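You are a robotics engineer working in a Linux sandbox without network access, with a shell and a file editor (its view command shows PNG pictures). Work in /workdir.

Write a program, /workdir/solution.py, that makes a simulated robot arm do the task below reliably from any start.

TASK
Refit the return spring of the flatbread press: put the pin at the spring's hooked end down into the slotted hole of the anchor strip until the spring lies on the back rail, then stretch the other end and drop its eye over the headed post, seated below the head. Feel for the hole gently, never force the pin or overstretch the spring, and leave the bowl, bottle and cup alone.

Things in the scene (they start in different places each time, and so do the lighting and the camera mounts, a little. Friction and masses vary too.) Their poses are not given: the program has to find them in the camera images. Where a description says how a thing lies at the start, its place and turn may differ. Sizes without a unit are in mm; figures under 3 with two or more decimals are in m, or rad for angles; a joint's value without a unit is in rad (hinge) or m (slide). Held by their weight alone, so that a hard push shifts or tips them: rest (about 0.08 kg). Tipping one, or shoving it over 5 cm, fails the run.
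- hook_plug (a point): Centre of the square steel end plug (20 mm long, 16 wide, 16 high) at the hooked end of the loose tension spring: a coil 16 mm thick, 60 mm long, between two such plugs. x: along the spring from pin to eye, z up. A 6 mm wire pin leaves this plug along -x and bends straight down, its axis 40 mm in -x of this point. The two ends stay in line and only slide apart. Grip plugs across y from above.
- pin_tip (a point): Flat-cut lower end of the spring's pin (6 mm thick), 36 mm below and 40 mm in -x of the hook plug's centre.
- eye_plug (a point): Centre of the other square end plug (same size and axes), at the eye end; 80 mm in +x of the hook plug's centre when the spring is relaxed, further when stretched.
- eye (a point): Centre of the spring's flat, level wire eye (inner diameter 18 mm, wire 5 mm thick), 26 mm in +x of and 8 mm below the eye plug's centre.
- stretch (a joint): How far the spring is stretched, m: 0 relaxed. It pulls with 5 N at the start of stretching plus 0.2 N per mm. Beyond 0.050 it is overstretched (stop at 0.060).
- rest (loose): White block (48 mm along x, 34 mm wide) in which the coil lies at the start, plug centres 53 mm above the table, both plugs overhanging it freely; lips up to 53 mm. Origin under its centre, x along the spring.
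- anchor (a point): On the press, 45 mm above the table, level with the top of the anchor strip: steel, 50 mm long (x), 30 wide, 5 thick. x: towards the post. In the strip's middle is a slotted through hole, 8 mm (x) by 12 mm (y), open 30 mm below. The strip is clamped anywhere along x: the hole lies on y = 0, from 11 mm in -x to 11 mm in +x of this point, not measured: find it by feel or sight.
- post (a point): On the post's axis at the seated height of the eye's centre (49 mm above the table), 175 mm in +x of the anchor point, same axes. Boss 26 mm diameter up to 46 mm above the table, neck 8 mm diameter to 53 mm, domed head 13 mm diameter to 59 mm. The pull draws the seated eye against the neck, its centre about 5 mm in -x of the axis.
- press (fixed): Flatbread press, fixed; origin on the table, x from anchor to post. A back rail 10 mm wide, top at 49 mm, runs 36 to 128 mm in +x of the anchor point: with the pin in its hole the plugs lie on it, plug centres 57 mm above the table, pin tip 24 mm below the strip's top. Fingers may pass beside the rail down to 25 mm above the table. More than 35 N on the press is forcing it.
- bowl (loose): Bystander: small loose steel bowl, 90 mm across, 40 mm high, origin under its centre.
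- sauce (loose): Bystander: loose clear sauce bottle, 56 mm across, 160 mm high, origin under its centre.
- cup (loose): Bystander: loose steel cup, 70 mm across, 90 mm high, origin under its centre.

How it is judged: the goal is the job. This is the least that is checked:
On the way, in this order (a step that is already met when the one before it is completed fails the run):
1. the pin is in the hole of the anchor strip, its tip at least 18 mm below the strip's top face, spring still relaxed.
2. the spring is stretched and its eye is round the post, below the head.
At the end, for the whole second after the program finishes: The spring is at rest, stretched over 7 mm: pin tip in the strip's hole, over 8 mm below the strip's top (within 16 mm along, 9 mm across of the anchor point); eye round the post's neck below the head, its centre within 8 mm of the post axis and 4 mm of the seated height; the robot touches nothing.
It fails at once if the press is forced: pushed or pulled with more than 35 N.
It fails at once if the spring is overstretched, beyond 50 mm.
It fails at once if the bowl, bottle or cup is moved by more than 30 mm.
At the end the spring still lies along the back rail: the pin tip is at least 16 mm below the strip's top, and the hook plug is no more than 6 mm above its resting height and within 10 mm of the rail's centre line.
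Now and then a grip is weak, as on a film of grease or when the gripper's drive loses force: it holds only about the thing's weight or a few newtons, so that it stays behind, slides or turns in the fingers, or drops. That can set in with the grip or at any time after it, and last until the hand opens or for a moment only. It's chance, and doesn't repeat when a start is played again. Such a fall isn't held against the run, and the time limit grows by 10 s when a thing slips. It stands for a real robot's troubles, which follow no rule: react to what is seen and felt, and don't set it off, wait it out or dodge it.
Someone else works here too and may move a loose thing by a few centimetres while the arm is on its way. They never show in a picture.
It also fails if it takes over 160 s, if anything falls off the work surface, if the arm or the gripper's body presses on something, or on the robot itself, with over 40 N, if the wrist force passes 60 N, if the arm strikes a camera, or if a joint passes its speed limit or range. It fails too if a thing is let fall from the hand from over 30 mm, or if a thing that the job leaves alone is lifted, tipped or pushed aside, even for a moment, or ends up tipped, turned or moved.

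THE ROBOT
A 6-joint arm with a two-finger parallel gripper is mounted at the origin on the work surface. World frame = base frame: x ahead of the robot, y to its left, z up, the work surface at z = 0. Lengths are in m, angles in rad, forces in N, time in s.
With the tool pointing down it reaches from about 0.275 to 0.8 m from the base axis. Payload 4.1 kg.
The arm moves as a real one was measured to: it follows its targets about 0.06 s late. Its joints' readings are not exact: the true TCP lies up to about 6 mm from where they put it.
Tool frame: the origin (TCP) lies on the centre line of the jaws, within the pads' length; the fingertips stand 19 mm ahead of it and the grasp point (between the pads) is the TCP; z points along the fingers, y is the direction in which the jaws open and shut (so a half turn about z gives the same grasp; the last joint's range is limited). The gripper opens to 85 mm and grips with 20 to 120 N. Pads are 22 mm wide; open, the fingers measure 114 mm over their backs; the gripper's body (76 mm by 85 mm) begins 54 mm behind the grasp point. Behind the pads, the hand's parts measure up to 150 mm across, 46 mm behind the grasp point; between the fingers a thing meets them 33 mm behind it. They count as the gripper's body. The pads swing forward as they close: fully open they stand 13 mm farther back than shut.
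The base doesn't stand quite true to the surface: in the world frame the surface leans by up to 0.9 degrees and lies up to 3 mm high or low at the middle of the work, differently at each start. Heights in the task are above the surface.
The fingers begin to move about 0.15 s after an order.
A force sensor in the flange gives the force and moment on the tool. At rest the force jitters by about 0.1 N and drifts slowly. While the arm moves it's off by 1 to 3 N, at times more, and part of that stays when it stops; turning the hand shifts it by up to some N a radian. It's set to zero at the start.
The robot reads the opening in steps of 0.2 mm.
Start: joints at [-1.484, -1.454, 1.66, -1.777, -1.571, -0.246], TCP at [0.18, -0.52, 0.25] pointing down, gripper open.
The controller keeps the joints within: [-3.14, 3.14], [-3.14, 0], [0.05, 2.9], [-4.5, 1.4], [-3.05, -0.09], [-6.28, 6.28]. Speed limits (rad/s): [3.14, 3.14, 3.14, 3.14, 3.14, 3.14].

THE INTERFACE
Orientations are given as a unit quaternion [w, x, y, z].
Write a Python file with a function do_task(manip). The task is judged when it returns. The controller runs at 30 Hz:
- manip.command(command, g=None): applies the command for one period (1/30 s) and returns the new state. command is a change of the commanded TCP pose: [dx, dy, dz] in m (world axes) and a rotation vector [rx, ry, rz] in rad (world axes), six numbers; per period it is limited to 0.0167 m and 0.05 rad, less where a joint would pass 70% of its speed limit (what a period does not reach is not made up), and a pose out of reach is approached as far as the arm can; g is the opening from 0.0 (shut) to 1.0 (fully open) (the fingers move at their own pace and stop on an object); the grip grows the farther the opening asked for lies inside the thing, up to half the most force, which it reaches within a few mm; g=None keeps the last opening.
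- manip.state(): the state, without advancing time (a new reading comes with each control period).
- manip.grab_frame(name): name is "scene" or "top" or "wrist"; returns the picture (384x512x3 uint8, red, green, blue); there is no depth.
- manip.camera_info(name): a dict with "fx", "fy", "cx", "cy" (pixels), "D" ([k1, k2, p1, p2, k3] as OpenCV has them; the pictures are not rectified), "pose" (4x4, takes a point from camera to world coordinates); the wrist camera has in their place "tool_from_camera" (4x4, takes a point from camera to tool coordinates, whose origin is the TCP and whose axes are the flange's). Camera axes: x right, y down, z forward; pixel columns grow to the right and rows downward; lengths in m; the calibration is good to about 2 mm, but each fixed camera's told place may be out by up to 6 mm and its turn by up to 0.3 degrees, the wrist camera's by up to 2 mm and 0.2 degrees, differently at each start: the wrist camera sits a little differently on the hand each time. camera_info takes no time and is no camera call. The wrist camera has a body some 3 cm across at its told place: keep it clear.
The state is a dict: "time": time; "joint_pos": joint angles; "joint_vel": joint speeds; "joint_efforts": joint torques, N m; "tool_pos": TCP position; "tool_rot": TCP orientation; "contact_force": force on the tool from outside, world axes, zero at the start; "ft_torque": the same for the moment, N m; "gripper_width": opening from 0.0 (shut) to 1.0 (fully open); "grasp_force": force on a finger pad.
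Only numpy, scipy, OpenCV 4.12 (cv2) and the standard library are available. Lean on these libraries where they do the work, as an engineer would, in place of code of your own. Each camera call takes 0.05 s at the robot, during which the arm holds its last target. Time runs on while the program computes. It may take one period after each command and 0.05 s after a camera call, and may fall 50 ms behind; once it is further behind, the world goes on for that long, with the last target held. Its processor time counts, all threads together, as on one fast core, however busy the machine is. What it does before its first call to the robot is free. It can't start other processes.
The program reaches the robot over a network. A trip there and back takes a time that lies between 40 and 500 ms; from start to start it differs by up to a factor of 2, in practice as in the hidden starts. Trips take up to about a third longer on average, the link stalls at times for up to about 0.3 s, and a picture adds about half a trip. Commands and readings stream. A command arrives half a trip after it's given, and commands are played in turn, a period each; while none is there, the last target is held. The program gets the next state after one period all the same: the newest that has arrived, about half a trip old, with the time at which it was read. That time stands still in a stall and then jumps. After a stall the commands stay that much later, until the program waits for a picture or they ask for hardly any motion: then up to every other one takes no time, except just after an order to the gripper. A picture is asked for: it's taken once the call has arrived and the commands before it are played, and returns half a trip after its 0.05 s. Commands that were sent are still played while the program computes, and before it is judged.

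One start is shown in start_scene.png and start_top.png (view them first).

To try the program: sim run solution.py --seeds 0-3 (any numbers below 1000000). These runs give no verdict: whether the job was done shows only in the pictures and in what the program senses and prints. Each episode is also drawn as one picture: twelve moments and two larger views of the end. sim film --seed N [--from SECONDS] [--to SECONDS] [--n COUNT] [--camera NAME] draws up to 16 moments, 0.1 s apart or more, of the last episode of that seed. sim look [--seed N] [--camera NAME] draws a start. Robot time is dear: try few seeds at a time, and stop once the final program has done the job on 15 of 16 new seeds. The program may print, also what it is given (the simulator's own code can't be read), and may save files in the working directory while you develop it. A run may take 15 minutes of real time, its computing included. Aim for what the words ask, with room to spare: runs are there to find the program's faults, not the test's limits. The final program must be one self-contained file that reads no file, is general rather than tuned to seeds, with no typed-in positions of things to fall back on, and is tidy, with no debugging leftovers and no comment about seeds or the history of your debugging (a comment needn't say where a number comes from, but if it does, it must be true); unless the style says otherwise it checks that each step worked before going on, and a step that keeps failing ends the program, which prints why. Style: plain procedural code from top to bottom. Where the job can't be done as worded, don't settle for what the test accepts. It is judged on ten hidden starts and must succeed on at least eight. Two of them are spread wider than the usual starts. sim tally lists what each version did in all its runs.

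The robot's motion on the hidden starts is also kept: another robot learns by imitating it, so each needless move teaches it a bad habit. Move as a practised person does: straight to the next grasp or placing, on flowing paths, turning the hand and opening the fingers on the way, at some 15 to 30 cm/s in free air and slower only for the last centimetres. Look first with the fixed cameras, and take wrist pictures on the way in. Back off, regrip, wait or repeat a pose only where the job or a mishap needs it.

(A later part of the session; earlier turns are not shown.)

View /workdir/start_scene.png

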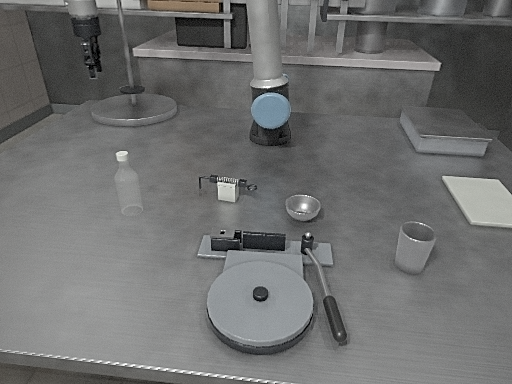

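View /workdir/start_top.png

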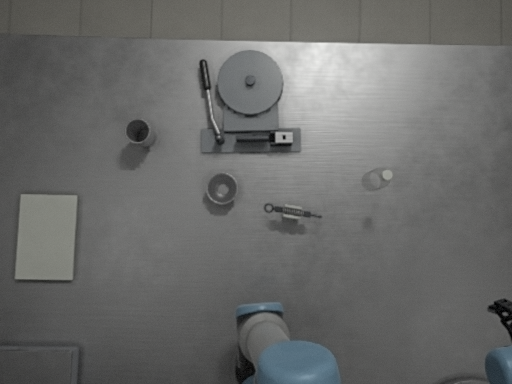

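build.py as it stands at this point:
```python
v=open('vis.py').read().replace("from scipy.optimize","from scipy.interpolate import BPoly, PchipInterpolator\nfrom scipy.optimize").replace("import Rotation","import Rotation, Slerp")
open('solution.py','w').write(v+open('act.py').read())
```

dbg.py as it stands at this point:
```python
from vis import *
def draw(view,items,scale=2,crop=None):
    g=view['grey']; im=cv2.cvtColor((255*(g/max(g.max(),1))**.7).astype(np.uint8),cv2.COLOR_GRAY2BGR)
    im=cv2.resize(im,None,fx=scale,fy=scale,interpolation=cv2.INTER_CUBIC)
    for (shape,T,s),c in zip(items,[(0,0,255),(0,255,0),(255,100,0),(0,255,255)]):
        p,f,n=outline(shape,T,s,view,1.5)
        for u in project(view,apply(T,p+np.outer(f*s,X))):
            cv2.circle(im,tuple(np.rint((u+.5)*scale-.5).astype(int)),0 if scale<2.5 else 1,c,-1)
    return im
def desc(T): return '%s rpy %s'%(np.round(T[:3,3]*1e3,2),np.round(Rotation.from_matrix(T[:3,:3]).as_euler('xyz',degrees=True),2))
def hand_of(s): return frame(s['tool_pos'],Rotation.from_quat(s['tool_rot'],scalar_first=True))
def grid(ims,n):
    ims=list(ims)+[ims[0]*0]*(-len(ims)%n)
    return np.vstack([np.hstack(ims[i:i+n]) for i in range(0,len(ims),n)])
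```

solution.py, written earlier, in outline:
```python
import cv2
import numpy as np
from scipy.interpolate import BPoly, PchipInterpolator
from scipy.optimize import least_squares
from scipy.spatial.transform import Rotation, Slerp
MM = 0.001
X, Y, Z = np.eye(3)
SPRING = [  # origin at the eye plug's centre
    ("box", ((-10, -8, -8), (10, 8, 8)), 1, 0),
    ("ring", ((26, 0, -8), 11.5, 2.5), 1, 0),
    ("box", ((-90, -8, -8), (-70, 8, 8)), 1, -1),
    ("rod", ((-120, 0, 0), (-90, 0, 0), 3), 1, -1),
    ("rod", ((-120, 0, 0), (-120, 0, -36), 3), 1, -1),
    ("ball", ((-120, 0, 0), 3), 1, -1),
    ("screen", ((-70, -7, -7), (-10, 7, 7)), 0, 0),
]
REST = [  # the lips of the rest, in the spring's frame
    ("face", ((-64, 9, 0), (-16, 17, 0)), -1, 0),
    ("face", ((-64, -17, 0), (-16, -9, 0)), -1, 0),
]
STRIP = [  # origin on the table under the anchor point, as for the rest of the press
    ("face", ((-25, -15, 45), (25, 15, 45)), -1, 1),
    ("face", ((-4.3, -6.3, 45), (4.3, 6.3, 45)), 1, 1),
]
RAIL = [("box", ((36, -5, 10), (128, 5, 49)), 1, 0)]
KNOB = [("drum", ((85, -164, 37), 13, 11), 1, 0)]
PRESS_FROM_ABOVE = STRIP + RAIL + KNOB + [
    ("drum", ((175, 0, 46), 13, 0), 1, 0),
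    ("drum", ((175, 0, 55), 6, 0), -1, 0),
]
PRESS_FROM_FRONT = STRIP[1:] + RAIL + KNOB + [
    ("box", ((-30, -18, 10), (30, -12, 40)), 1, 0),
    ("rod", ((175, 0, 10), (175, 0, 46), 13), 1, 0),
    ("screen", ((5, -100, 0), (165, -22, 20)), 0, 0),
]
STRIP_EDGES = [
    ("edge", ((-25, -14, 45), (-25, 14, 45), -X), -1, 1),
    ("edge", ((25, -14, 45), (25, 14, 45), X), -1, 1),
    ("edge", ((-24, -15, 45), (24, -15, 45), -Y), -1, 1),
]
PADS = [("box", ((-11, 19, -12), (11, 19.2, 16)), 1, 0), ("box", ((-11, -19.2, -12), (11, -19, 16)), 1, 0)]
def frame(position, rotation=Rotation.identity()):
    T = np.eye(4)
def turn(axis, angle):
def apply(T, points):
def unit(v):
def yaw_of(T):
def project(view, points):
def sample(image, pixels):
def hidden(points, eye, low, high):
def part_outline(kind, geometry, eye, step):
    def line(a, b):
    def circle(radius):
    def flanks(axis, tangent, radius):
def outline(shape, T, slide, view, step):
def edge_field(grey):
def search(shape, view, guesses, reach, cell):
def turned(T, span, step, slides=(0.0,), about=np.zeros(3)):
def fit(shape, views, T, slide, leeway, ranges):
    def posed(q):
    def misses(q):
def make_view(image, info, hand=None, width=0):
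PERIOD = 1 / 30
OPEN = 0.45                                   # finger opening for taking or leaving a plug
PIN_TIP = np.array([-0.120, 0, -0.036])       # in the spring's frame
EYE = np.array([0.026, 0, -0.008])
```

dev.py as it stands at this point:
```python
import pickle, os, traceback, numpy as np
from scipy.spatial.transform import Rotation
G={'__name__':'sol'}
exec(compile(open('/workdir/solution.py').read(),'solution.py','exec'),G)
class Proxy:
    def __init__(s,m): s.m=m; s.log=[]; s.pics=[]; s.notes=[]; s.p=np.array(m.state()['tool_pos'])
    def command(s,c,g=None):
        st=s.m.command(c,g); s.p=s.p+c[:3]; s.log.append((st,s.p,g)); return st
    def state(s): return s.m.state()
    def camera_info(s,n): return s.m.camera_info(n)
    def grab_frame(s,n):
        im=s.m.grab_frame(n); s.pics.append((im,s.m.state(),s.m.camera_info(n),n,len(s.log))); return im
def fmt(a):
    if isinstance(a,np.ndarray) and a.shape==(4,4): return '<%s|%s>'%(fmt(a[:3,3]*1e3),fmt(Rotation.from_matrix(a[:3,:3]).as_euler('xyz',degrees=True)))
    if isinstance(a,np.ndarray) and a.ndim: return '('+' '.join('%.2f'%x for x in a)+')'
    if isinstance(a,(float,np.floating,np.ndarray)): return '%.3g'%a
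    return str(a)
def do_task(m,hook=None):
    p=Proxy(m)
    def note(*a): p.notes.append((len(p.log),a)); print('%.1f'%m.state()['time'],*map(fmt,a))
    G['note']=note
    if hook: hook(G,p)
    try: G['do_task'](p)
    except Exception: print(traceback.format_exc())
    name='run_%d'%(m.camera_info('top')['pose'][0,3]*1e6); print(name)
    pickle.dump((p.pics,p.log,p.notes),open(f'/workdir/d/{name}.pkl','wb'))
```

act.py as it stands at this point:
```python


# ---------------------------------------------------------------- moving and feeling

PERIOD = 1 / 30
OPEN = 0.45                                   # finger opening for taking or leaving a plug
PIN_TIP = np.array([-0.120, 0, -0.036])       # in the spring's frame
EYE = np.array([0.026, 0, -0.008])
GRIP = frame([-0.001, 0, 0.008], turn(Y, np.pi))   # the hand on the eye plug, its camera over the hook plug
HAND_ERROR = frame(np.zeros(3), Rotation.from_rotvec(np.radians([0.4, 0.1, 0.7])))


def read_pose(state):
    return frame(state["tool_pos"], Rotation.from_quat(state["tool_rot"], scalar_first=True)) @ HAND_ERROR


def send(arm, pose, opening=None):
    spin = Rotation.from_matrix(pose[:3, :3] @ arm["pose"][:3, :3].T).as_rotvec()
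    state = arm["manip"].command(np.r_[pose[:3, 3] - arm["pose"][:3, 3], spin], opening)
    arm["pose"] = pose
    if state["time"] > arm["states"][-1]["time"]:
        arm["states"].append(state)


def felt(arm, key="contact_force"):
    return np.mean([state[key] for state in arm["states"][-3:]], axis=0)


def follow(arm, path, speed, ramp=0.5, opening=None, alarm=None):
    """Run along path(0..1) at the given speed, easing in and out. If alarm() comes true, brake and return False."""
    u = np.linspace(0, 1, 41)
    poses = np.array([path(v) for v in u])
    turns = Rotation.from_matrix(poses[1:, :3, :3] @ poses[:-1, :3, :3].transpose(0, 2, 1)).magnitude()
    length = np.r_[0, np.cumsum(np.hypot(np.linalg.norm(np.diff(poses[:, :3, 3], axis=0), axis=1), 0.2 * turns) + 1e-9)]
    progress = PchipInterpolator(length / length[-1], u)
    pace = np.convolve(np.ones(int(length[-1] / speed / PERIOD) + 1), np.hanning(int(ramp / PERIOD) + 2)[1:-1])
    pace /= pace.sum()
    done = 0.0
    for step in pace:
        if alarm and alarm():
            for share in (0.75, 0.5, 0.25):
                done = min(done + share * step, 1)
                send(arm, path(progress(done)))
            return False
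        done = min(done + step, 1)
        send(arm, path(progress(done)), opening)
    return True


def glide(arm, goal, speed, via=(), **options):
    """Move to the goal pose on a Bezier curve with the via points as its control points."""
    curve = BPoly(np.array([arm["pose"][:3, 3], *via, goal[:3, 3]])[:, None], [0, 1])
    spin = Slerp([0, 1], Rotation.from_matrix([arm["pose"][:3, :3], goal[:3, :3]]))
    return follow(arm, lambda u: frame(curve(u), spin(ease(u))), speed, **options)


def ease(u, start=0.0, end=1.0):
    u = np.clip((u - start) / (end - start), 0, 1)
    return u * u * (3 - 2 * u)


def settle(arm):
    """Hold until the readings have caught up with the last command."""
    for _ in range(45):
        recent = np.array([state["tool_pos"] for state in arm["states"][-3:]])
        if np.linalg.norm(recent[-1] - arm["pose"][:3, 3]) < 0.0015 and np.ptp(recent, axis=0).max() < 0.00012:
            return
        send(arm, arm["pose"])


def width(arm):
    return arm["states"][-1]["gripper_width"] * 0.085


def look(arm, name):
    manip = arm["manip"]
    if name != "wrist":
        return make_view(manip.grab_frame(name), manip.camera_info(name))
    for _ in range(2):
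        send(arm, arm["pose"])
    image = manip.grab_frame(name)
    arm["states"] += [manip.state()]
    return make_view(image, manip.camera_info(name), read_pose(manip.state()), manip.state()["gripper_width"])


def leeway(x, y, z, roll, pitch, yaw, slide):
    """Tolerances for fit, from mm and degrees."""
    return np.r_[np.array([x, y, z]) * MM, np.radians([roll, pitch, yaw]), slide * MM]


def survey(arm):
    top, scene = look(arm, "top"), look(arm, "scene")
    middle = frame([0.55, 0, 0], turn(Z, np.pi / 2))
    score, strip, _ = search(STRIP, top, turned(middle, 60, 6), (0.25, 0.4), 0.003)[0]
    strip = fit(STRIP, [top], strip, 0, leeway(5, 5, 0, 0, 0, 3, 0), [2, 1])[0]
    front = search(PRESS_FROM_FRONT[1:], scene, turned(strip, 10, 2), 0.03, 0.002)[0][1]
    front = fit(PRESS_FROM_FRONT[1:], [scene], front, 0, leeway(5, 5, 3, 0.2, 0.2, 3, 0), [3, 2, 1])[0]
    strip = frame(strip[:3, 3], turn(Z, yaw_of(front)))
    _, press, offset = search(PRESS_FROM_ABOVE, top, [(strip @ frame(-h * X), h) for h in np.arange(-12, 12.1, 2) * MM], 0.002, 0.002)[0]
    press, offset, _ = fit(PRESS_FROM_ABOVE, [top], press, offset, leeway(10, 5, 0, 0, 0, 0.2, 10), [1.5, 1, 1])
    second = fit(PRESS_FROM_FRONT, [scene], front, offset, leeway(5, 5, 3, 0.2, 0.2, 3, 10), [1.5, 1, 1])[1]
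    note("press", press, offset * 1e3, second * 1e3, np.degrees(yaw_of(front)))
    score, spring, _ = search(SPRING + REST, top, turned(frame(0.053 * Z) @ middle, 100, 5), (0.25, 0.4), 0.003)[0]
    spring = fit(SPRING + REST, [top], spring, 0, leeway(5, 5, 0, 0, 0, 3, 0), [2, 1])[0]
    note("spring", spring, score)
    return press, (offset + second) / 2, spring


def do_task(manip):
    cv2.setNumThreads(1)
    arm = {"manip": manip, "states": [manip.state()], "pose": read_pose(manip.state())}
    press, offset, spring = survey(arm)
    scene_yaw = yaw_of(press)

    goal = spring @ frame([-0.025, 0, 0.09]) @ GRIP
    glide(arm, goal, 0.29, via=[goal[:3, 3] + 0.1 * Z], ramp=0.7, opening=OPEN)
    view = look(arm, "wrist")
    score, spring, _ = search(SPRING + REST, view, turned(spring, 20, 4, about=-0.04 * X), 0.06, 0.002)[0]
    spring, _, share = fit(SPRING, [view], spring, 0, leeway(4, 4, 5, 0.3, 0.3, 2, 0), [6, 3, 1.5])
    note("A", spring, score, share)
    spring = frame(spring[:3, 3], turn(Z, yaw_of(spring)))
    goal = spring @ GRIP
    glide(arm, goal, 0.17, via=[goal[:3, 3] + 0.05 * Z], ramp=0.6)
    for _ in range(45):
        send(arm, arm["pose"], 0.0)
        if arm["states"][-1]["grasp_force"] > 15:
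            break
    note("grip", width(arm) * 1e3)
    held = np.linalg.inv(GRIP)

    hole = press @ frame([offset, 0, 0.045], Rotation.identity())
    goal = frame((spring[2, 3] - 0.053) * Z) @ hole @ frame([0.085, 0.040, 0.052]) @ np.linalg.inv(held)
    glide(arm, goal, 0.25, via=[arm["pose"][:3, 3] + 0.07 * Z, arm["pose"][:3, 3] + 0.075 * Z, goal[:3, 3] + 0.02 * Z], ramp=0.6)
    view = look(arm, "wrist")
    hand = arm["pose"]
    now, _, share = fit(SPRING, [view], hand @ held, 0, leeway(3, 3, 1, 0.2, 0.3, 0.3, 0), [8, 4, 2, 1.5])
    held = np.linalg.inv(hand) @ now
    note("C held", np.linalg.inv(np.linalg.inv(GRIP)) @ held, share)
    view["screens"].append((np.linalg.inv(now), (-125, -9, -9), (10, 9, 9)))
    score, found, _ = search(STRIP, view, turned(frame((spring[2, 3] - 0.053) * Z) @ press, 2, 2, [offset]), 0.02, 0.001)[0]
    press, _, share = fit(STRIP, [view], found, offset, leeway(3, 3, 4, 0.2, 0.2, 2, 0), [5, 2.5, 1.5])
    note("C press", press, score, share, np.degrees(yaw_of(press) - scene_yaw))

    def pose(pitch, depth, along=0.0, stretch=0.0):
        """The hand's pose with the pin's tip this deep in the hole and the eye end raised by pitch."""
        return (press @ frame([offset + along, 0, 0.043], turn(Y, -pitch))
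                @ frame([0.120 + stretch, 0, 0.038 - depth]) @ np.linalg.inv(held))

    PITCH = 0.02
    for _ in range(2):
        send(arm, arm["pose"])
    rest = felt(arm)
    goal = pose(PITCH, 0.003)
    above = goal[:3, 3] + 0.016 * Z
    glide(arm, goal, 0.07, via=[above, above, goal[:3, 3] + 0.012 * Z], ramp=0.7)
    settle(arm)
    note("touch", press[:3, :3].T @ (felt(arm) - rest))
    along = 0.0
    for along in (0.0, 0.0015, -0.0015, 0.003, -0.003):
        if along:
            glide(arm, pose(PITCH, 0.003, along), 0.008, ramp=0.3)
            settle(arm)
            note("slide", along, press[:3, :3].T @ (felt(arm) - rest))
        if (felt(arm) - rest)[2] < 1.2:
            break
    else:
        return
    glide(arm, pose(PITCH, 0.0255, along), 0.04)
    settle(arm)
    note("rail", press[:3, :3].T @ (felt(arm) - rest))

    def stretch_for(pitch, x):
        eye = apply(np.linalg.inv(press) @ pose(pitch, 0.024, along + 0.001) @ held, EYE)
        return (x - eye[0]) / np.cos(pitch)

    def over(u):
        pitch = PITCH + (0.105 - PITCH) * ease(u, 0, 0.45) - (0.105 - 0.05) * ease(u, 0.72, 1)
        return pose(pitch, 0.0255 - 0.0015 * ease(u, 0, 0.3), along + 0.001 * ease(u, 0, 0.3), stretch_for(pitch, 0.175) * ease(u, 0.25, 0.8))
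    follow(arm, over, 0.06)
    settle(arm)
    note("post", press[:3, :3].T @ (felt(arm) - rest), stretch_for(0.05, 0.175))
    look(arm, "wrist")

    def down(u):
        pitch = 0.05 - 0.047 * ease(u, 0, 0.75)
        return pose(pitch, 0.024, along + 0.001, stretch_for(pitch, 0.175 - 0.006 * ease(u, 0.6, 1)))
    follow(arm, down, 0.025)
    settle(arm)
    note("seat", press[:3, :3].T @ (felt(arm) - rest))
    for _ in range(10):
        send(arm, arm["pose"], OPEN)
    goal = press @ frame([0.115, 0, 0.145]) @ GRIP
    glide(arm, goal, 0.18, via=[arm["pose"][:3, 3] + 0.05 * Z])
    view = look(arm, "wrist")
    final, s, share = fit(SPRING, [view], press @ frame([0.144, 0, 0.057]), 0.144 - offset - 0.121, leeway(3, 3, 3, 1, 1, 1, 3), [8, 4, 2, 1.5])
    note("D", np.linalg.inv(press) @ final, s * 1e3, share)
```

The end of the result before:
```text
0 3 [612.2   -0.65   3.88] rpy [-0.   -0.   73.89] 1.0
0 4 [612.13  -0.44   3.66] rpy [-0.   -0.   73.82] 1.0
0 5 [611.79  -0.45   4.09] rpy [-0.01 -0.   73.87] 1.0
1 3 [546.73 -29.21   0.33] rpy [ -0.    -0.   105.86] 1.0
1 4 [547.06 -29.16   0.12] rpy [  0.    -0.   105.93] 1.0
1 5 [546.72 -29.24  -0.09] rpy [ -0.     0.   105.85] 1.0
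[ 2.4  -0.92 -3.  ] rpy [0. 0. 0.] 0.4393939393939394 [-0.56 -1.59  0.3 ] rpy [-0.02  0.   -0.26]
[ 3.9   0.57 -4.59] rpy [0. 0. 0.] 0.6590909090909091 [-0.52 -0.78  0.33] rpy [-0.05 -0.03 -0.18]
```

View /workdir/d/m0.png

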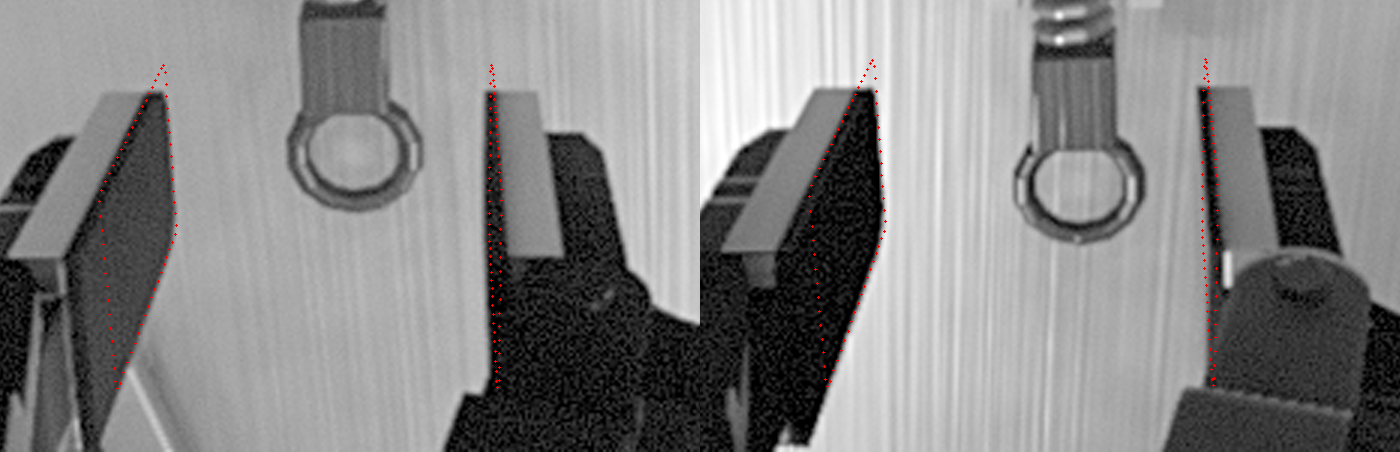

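```bash
cd /workdir; python - <<'E'
s=open('vis.py').read()
a=s.index('PADS =');b=s.index('def frame')
s=s[:a]+'''PADS = [  # inner edges of the fingertips in the hand's frame, at the opening OPEN
    ("edge", ((-9, 18, 13), (9, 18, 13), -Y), 1, 0),
    ("edge", ((-9, -18, 13), (9, -18, 13), Y), 1, 0),
]


'''+s[b:]
open('vis.py','w').write(s)
s=open('act.py').read()
s=s[:s.index('def do_task')]+'''def do_task(manip):
    cv2.setNumThreads(1)
    arm = {"manip": manip, "states": [manip.state()], "pose": read_pose(manip.state())}
    press, offset, spring = survey(arm)
    scene_yaw = yaw_of(press)

    goal = spring @ frame([-0.025, 0, 0.09]) @ GRIP
    glide(arm, goal, 0.29, via=[goal[:3, 3] + 0.1 * Z], ramp=0.7, opening=OPEN)
    view = look(arm, "wrist")
    jaws, _, share = fit(PADS, [dict(view, screens=[])], arm["pose"], 0, leeway(0, 5, 0, 0, 0, 0, 0), [9, 4, 2])
    jaws = np.linalg.inv(arm["pose"]) @ jaws
    note("pads", jaws, share)
    score, spring, _ = search(SPRING + REST, view, turned(spring, 20, 4, about=-0.04 * X), 0.06, 0.002)[0]
    spring, _, share = fit(SPRING, [view], spring, 0, leeway(4, 4, 5, 0.3, 0.3, 2, 0), [6, 3, 1.5])
    note("A", spring, score, share)
    spring = frame(spring[:3, 3], turn(Z, yaw_of(spring)))
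    held = jaws @ np.linalg.inv(GRIP)
    goal = spring @ np.linalg.inv(held)
    glide(arm, goal, 0.17, via=[goal[:3, 3] + 0.05 * Z], ramp=0.6)
    for _ in range(45):
        send(arm, arm["pose"], 0.0)
        if arm["states"][-1]["grasp_force"] > 15:
            break
    note("grip", width(arm) * 1e3)

    hole = press @ frame([offset, 0, 0.045], Rotation.identity())
    goal = frame((spring[2, 3] - 0.053) * Z) @ hole @ frame([0.064, 0.042, 0.054]) @ np.linalg.inv(held)
    glide(arm, goal, 0.25, via=[arm["pose"][:3, 3] + 0.07 * Z, arm["pose"][:3, 3] + 0.075 * Z, goal[:3, 3] + 0.02 * Z], ramp=0.6)
    view = look(arm, "wrist")
    hand = arm["pose"]
    now, _, share = fit(SPRING, [view], hand @ held, 0, leeway(3, 3, 0.3, 0.2, 0.2, 0.3, 0), [8, 4, 2, 1.5])
    note("C held", np.linalg.inv(hand @ held) @ now, share)
    held = np.linalg.inv(hand) @ now
    view["screens"].append((np.linalg.inv(now), (-125, -9, -9), (10, 9, 9)))
    score, found, _ = search(STRIP, view, turned(frame((spring[2, 3] - 0.053) * Z) @ press, 2, 2, [offset]), 0.02, 0.001)[0]
    press, _, share = fit(STRIP_EDGES, [view], found, offset, leeway(3, 3, 4, 0.2, 0.2, 2, 0), [7, 3, 1.5])
    note("C press", press, score, share, np.degrees(yaw_of(press) - scene_yaw))

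    def pose(pitch, depth, along=0.0, stretch=0.0):
        """The hand's pose with the pin's tip this deep in the hole and the eye end raised by pitch."""
        return (press @ frame([offset + along, 0, 0.043], turn(Y, -pitch))
                @ frame([0.120 + stretch, 0, 0.038 - depth]) @ np.linalg.inv(held))

    gap = 0.175 - (offset + 0.1575) - 0.0015
    PITCH = 0.035 if gap >= 0.009 else max(0.035, (0.0055 + np.sqrt(0.009 ** 2 - gap ** 2)) / 0.157)
    for _ in range(2):
        send(arm, arm["pose"])
    rest = felt(arm)
    goal = pose(PITCH, 0.003)
    above = goal[:3, 3] + 0.018 * Z
    glide(arm, goal, 0.09, via=[above, above, goal[:3, 3] + 0.012 * Z], ramp=0.7)
    settle(arm)
    note("touch", press[:3, :3].T @ (felt(arm) - rest), PITCH)
    for along in (0.0, 0.0015, -0.0015, 0.003, -0.003):
        if along:
            glide(arm, pose(PITCH, 0.003, along), 0.008, ramp=0.3)
            settle(arm)
            note("slide", along, press[:3, :3].T @ (felt(arm) - rest))
        if (felt(arm) - rest)[2] < 1.2:
            break
    else:
        return
    lever = max(0.036 - offset, 0.030)
    depth = 0.024 + PITCH * lever
    for extra in (0.0012, 0.0027, 0.0042):
        glide(arm, pose(PITCH, depth + extra, along), 0.04, ramp=0.4)
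        settle(arm)
        push = (felt(arm) - rest)[2]
        note("rail", extra, press[:3, :3].T @ (felt(arm) - rest))
        if push > 1.2:
            break
    lower = extra - push / 2300
    press = press @ frame(-lower * Z)
    depth += extra - lower

    def stretch_for(pitch, x):
        eye = apply(np.linalg.inv(press) @ pose(pitch, 0.024, along + 0.001) @ held, EYE)
        s = (x - eye[0]) / np.cos(pitch)
        return s + (5 + 200 * s) / 9000

    def over(u):
        pitch = PITCH + (0.105 - PITCH) * ease(u, 0, 0.45) - (0.105 - 0.058) * ease(u, 0.72, 1)
        return pose(pitch, depth + (0.024 - depth) * ease(u, 0, 0.3), along + 0.001 * ease(u, 0, 0.3), stretch_for(pitch, 0.175) * ease(u, 0.25, 0.8))
    follow(arm, over, 0.06)
    settle(arm)
    note("post", press[:3, :3].T @ (felt(arm) - rest), stretch_for(0.058, 0.175), press, held)
    look(arm, "wrist")

    def down(u):
        pitch = 0.058 - 0.056 * ease(u, 0, 0.7)
        return pose(pitch, 0.024, along + 0.001, stretch_for(pitch, 0.175 - 0.004 * ease(u, 0.65, 1)))
    follow(arm, down, 0.025, ramp=0.4)
    settle(arm)
    note("seat", press[:3, :3].T @ (felt(arm) - rest))
    for _ in range(10):
        send(arm, arm["pose"], OPEN)
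    goal = press @ frame([0.115, 0, 0.145]) @ GRIP
    glide(arm, goal, 0.18, via=[arm["pose"][:3, 3] + 0.05 * Z])
    view = look(arm, "wrist")
'''
open('act.py','w').write(s)
E
python build.py; sim run dev.py --seeds 2-7 | grep -v "drawn"
```

```text
seed 2: ran (22.7 s, 0.7 s of it while the program computed)
  peaks (forces smoothed over 0.04 s; joint_speed as a share of its limit): {'wrist_N': 9.87, 'joint_speed': 0.28}
  printed:
    1.5 press <(604.70 -223.76 0.00)|(0.00 0.00 76.57)> 5.32 4.48 76.8
    1.8 spring <(555.16 -51.95 53.00)|(0.00 0.00 83.82)> 0.557
    5.4 pads <(-0.00 -0.24 0.00)|(-0.00 0.00 -0.00)> 0.5
    5.5 A <(554.05 -46.94 49.83)|(-0.23 -0.11 84.02)> 0.694 0.831
    7.5 grip 14.6
    9.6 C held <(-0.82 -0.77 0.26)|(-0.04 -0.07 -0.20)> 0.736
    9.6 C press <(604.21 -219.14 -1.36)|(-0.00 -0.01 76.16)> 0.945 1 -0.406
    11.8 touch (0.05 -0.31 0.02) 0.035
    13.3 rail 0.0012 (0.27 0.11 0.44)
    13.8 rail 0.0027 (0.05 0.16 0.53)
    14.7 rail 0.0042 (1.34 0.82 7.03)
    16.6 post (-9.32 -0.48 -1.09) 0.0248 <(604.21 -219.14 -2.50)|(-0.00 -0.01 76.16)> <(-0.18 -1.01 7.74)|(179.96 0.07 -179.80)>
    19.0 seat (3.86 -1.11 -0.64)
    run_382630
seed 3: ran (20.55 s, 0.75 s of it while the program computed)
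  peaks (forces smoothed over 0.04 s; joint_speed as a share of its limit): {'wrist_N': 12.49, 'joint_speed': 0.3}
  printed:
    1.4 press <(564.12 -59.20 0.00)|(0.00 0.00 93.27)> -7.48 -7.89 93.4
    1.7 spring <(424.28 61.48 53.00)|(0.00 0.00 93.79)> 0.616
    5.2 pads <(-0.00 -0.85 0.00)|(-0.00 0.00 0.00)> 0.5
    5.3 A <(425.26 69.36 49.28)|(-0.22 -0.20 93.89)> 0.649 0.834
    7.2 grip 14.6
    9.2 C held <(-0.47 -0.21 -0.01)|(-0.04 -0.04 -0.04)> 0.759
    9.2 C press <(565.91 -51.19 -0.36)|(-0.01 -0.02 93.36)> 0.924 1 0.0894
    11.4 touch (-0.25 0.09 -0.15) 0.035
    12.8 rail 0.0012 (-0.10 0.52 1.78)
    14.8 post (-12.00 0.37 -1.74) 0.0377 <(565.91 -51.19 -0.79)|(-0.01 -0.02 93.36)> <(-0.53 -1.06 8.01)|(179.96 0.04 -179.96)>
    17.1 seat (-7.98 -0.22 -0.49)
    run_396439
seed 4: ran (25.44 s, 0.55 s of it while the program computed)
  peaks (forces smoothed over 0.04 s; joint_speed as a share of its limit): {'wrist_N': 10.41, 'joint_speed': 0.27}
  printed:
    1.7 press <(571.51 20.07 0.00)|(0.00 0.00 75.83)> 4.87 0.395 75.8
    1.9 spring <(471.35 282.77 53.00)|(0.00 0.00 115.64)> 0.589
    6.6 pads <(-0.00 0.15 0.00)|(0.00 0.00 -0.00)> 0.333
    6.7 A <(471.12 286.89 52.25)|(-0.09 -0.23 116.65)> 0.703 0.741
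    8.8 grip 14.6
    11.5 C held <(-0.76 -1.03 0.17)|(-0.04 -0.12 -0.30)> 0.77
    11.5 C press <(576.75 24.82 0.58)|(-0.00 0.01 76.19)> 0.923 1 0.361
    13.8 touch (-0.02 -0.25 -0.26) 0.035
    15.4 rail 0.0012 (-0.30 -0.16 0.97)
    15.8 rail 0.0027 (-0.24 -0.06 1.08)
    16.8 rail 0.0042 (0.43 1.50 8.61)
    18.9 post (-10.09 -0.00 -1.20) 0.0271 <(576.75 24.82 0.13)|(-0.00 0.01 76.19)> <(-0.24 -0.88 7.83)|(179.96 0.12 -179.70)>
    21.5 seat (-9.01 -0.25 -0.57)
    run_415417
seed 5: ran (23.13 s, 0.66 s of it while the program computed)
  peaks (forces smoothed over 0.04 s; joint_speed as a share of its limit): {'wrist_N': 12.62, 'joint_speed': 0.37}
  printed:
    1.7 press <(617.57 -126.97 0.00)|(0.00 0.00 83.17)> -8.58 -8.55 83.3
    2.0 spring <(526.57 35.84 53.00)|(0.00 0.00 59.94)> 0.626
    6.0 pads <(0.00 0.29 0.00)|(-0.00 0.00 -0.00)> 0.375
    6.1 A <(526.95 38.91 49.39)|(-0.17 -0.28 60.50)> 0.784 0.792
    8.2 grip 14.6
    10.5 C held <(-0.72 -0.92 0.24)|(-0.04 -0.11 -0.28)> 0.674
    10.5 C press <(620.13 -124.10 -3.45)|(0.00 -0.01 82.83)> 0.914 0.985 -0.344
    12.8 touch (-0.27 0.54 0.16) 0.035
    14.5 rail 0.0012 (-0.19 1.54 5.90)
    16.6 post (-12.33 -0.21 -1.83) 0.0386 <(620.13 -124.10 -2.08)|(0.00 -0.01 82.83)> <(-0.28 -0.63 7.76)|(179.96 0.11 -179.72)>
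    19.3 seat (-7.84 0.35 -0.92)
    run_392156
seed 6: ran (22.57 s, 0.63 s of it while the program computed)
  peaks (forces smoothed over 0.04 s; joint_speed as a share of its limit): {'wrist_N': 8.9, 'joint_speed': 0.37}
  printed:
    1.7 press <(635.60 -13.93 0.00)|(0.00 0.00 85.89)> 10.9 9.19 85.8
    2.0 spring <(513.59 -37.25 53.00)|(0.00 0.00 125.51)> 0.603
    5.7 pads <(-0.00 -0.37 0.00)|(0.00 0.00 -0.00)> 0.5
    5.8 A <(513.01 -31.16 54.75)|(-0.19 -0.34 125.68)> 0.754 0.761
    7.8 grip 14.6
    10.2 C held <(-1.04 -0.32 0.03)|(-0.02 -0.08 -0.11)> 0.709
    10.2 C press <(636.69 -7.56 3.21)|(-0.00 0.01 86.05)> 0.948 1 0.164
    12.6 touch (-0.21 -0.33 0.65) 0.078
    14.2 rail 0.0012 (0.11 0.04 1.24)
    16.0 post (-8.69 -0.22 -0.72) 0.0196 <(636.69 -7.56 2.55)|(-0.00 0.01 86.05)> <(0.04 -0.68 7.97)|(179.98 0.08 -179.89)>
    18.7 seat (-7.66 -0.03 -0.12)
    run_396385
seed 7: ran (22.81 s, 0.69 s of it while the program computed)
  peaks (forces smoothed over 0.04 s; joint_speed as a share of its limit): {'wrist_N': 11.68, 'joint_speed': 0.37}
  printed:
    1.6 press <(546.32 -1.84 0.00)|(0.00 0.00 80.90)> -3.54 -3.26 80.9
    2.0 spring <(470.96 -163.39 53.00)|(0.00 0.00 71.20)> 0.619
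    5.3 pads <(0.00 0.35 0.00)|(0.00 0.00 0.00)> 0.667
    5.4 A <(474.17 -158.53 51.54)|(-0.25 -0.19 71.51)> 0.72 0.851
    7.5 grip 14.6
    10.1 C held <(-0.99 -1.70 0.06)|(-0.00 -0.08 -0.29)> 0.628
    10.2 C press <(549.81 3.64 1.93)|(-0.01 -0.03 80.84)> 0.933 1 -0.0638
    12.7 touch (0.67 -0.36 -0.06) 0.035
    14.2 rail 0.0012 (0.50 1.85 8.99)
    16.4 post (-10.93 -0.57 -1.67) 0.0333 <(549.81 3.64 4.64)|(-0.01 -0.03 80.84)> <(-0.01 -1.35 7.94)|(180.00 0.08 -179.71)>
    19.1 seat (-9.29 -0.29 -1.18)
    run_364382
6 run
```

```bash
cd /workdir; cat > t8.py <<'E'
from solution import *
from dbg import desc,grid,draw
import pickle,sys
o=[];p2=[];p3=[]
for n in sys.argv[1:]:
    pics,log,notes=pickle.load(open(f'd/run_{n}.pkl','rb')); N={a[0]:a[1:] for _,a in notes}
    vs=[make_view(p[0],p[2],read_pose(p[1]),p[1]['gripper_width']) for p in pics[2:]]
    off=(N['press'][1]+N['press'][2])/2e3; press,held=N['post'][2:4]
    top=[('ring',((175,0,59),3,0.01),1,0)]
    v=dict(vs[2],screens=[])
    o.append(draw(v,[(top,press,0),(SPRING[1:2],read_pose(pics[4][1])@held,0)],6)[300*6:,180*6:235*6])
    p2.append(draw(vs[1],[(STRIP_EDGES+[("face",((36,-5,49),(128,5,49)),1,0),("face",((-30,-18,40),(30,-12,40)),1,0),("face",((-30,12,40),(30,18,40)),1,0)],N['C press'][0],off),(SPRING,read_pose(pics[3][1])@held,0)],1.65)[:400,80:410])
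    p3.append(draw(vs[3],[],1.5)[:,200:530])
cv2.imwrite('d/m0.png',np.vstack([np.hstack(o),np.hstack(p2),np.hstack(p3)]))
E
python t8.py 382630 396439 415417 392156 396385 364382
```

View /workdir/d/m0.png

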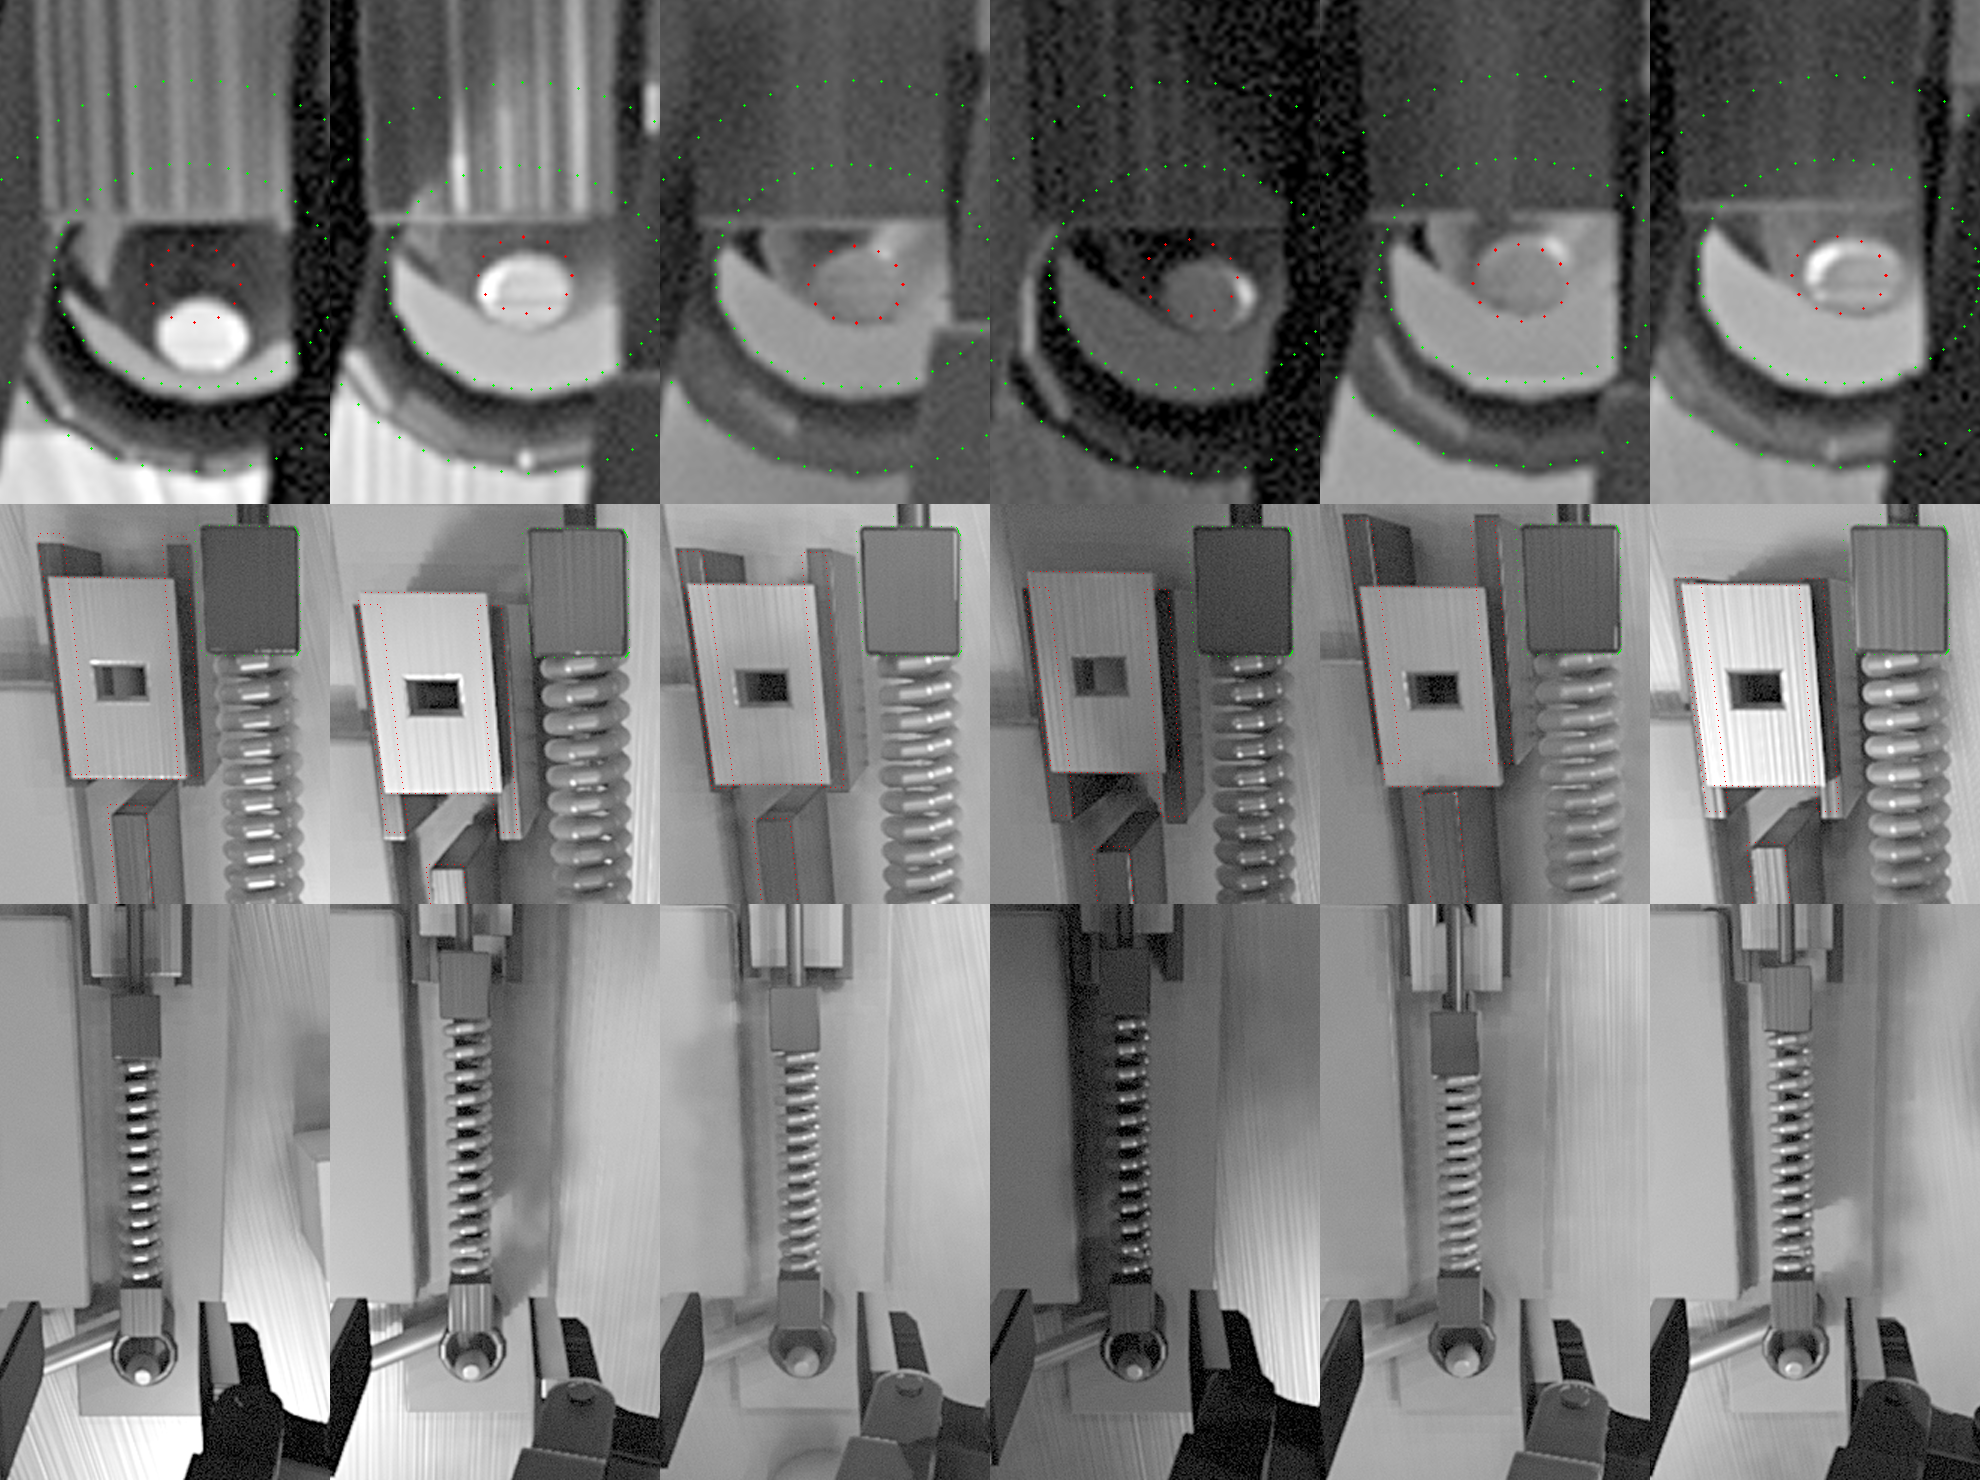

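```bash
cd /workdir; cat > t9.py <<'E'
from solution import *
from dbg import desc,grid,draw
import pickle,sys
np.set_printoptions(suppress=True,linewidth=200,precision=1)
for n in sys.argv[1:]:
    pics,log,notes=pickle.load(open(f'd/run_{n}.pkl','rb')); N={a[0]:a[1:] for _,a in notes}; I={a[0]:i for i,a in notes}
    vs=[make_view(p[0],p[2],read_pose(p[1]),p[1]['gripper_width']) for p in pics[2:]]
    off=(N['press'][1]+N['press'][2])/2e3; press=N['C press'][0]; v=vs[1]
    g=cv2.GaussianBlur(np.log(v['grey']+12),(0,0),.7); out=[]
    sh=np.arange(-5,5.01,.1)*MM
    for x,y0,y1,z in ((-30,14,17.5,40),(30,14.5,17.5,40),(36,-4,4,49)):
        pts=np.array([[[x*MM+s,y*MM,z*MM] for y in np.linspace(y0,y1,8)] for s in sh])
        pr=sample(g,project(v,apply(press,pts))).mean(1); r=np.abs(pr[8:]-pr[:-8]); out.append('%.1f(%.2f)'%(sh[4:-4][r.argmax()]*1e3,r.max()))
    h=read_pose(pics[2][1]); j,_,share=fit(PADS,[dict(vs[0],screens=[])],h,0,leeway(0,5,15,0,0,0,0),[9,4,2])
    print(n,'off %.1f'%(off*1e3),out,'pads',(np.linalg.inv(h)@j)[:3,3]*1e3,round(share,2),'held y %.2f'%(N['post'][3][1,3]*1e3))
    L=log[I['touch']:I['rail']]; zf=L[-1][1][2]; f0=L[0][0]['contact_force'][2]; ex=N['rail'][0]
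    print('   ',[(round((zf-s['tool_pos'][2]+ex)*1e3,1).item(),round(s['contact_force'][2]-f0,1).item()) for s,_,_ in L if zf-s['tool_pos'][2]+ex>-.005][:60:2])
E
python t9.py 382630 396439 415417 392156 396385 364382
```

```text
382630 off 4.9 ['1.8(0.37)', '3.2(0.31)', '2.8(0.32)'] pads [ 0.   0.9 -5.3] 0.92 held y -1.01
    [(-4.4, 0.2), (-1.8, -0.2), (0.0, -0.3), (1.1, -0.4), (1.4, 0.4), (1.4, 0.1), (1.4, 0.5), (1.4, 0.2), (1.3, 0.2), (1.3, 0.3), (1.3, 0.1), (1.3, 0.4), (1.3, 0.4), (1.4, 0.3), (1.6, 0.8), (2.0, 1.7), (2.1, 2.1), (2.2, 2.5), (2.5, 3.3), (2.6, 3.4), (2.7, 3.8), (2.7, 4.0), (2.9, 4.6), (3.4, 5.6), (3.6, 6.7), (3.7, 7.0)]
396439 off -7.7 ['0.4(0.24)', '2.2(0.74)', '1.4(0.71)'] pads [  0.    1.5 -10.2] 0.58 held y -1.06
    [(-4.2, -0.0), (-2.1, 0.4), (-0.2, -0.5), (0.9, 0.5), (1.3, 2.2)]
415417 off 2.6 ['-0.8(0.45)', '1.5(0.28)', '0.9(0.12)'] pads [-0.   0.5 -3.1] 0.92 held y -0.88
    [(-4.4, -0.3), (-2.6, -0.4), (-0.6, -0.6), (0.6, -0.3), (1.2, 0.8), (1.3, 1.3), (1.3, 1.2), (1.3, 1.3), (1.3, 1.1), (1.2, 1.1), (1.3, 1.2), (1.3, 1.1), (1.2, 1.2), (1.2, 1.0), (1.3, 1.2), (1.3, 1.2), (1.4, 1.3), (1.5, 2.0), (1.6, 2.4), (2.0, 3.4), (2.4, 4.9), (2.4, 5.2), (2.6, 5.4), (2.9, 6.4), (3.2, 7.6), (3.4, 8.1), (3.6, 8.8)]
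392156 off -8.6 ['0.2(0.43)', '2.2(0.41)', '1.7(0.41)'] pads [ 0.   0.9 -3.6] 0.83 held y -0.63
    [(-4.2, -0.3), (-1.8, -0.5), (0.0, -0.7), (0.9, 5.6), (0.9, 5.9)]
396385 off 10.0 ['-1.6(0.54)', '0.6(0.09)', '-1.8(0.42)'] pads [-0.   1.1 -6.3] 0.88 held y -0.68
    [(-4.2, 0.0), (-3.1, -0.5), (-1.0, -0.8), (0.8, -0.7), (1.3, 0.4), (1.4, 0.5)]
364382 off -3.4 ['-0.0(0.41)', '2.1(0.81)', '1.6(0.63)'] pads [-0.   0.7 -8.3] 0.54 held y -1.35
    [(-4.5, -0.7), (-2.4, -0.5), (-0.4, 2.5), (0.1, 4.7), (0.7, 8.4), (0.7, 9.0)]
```

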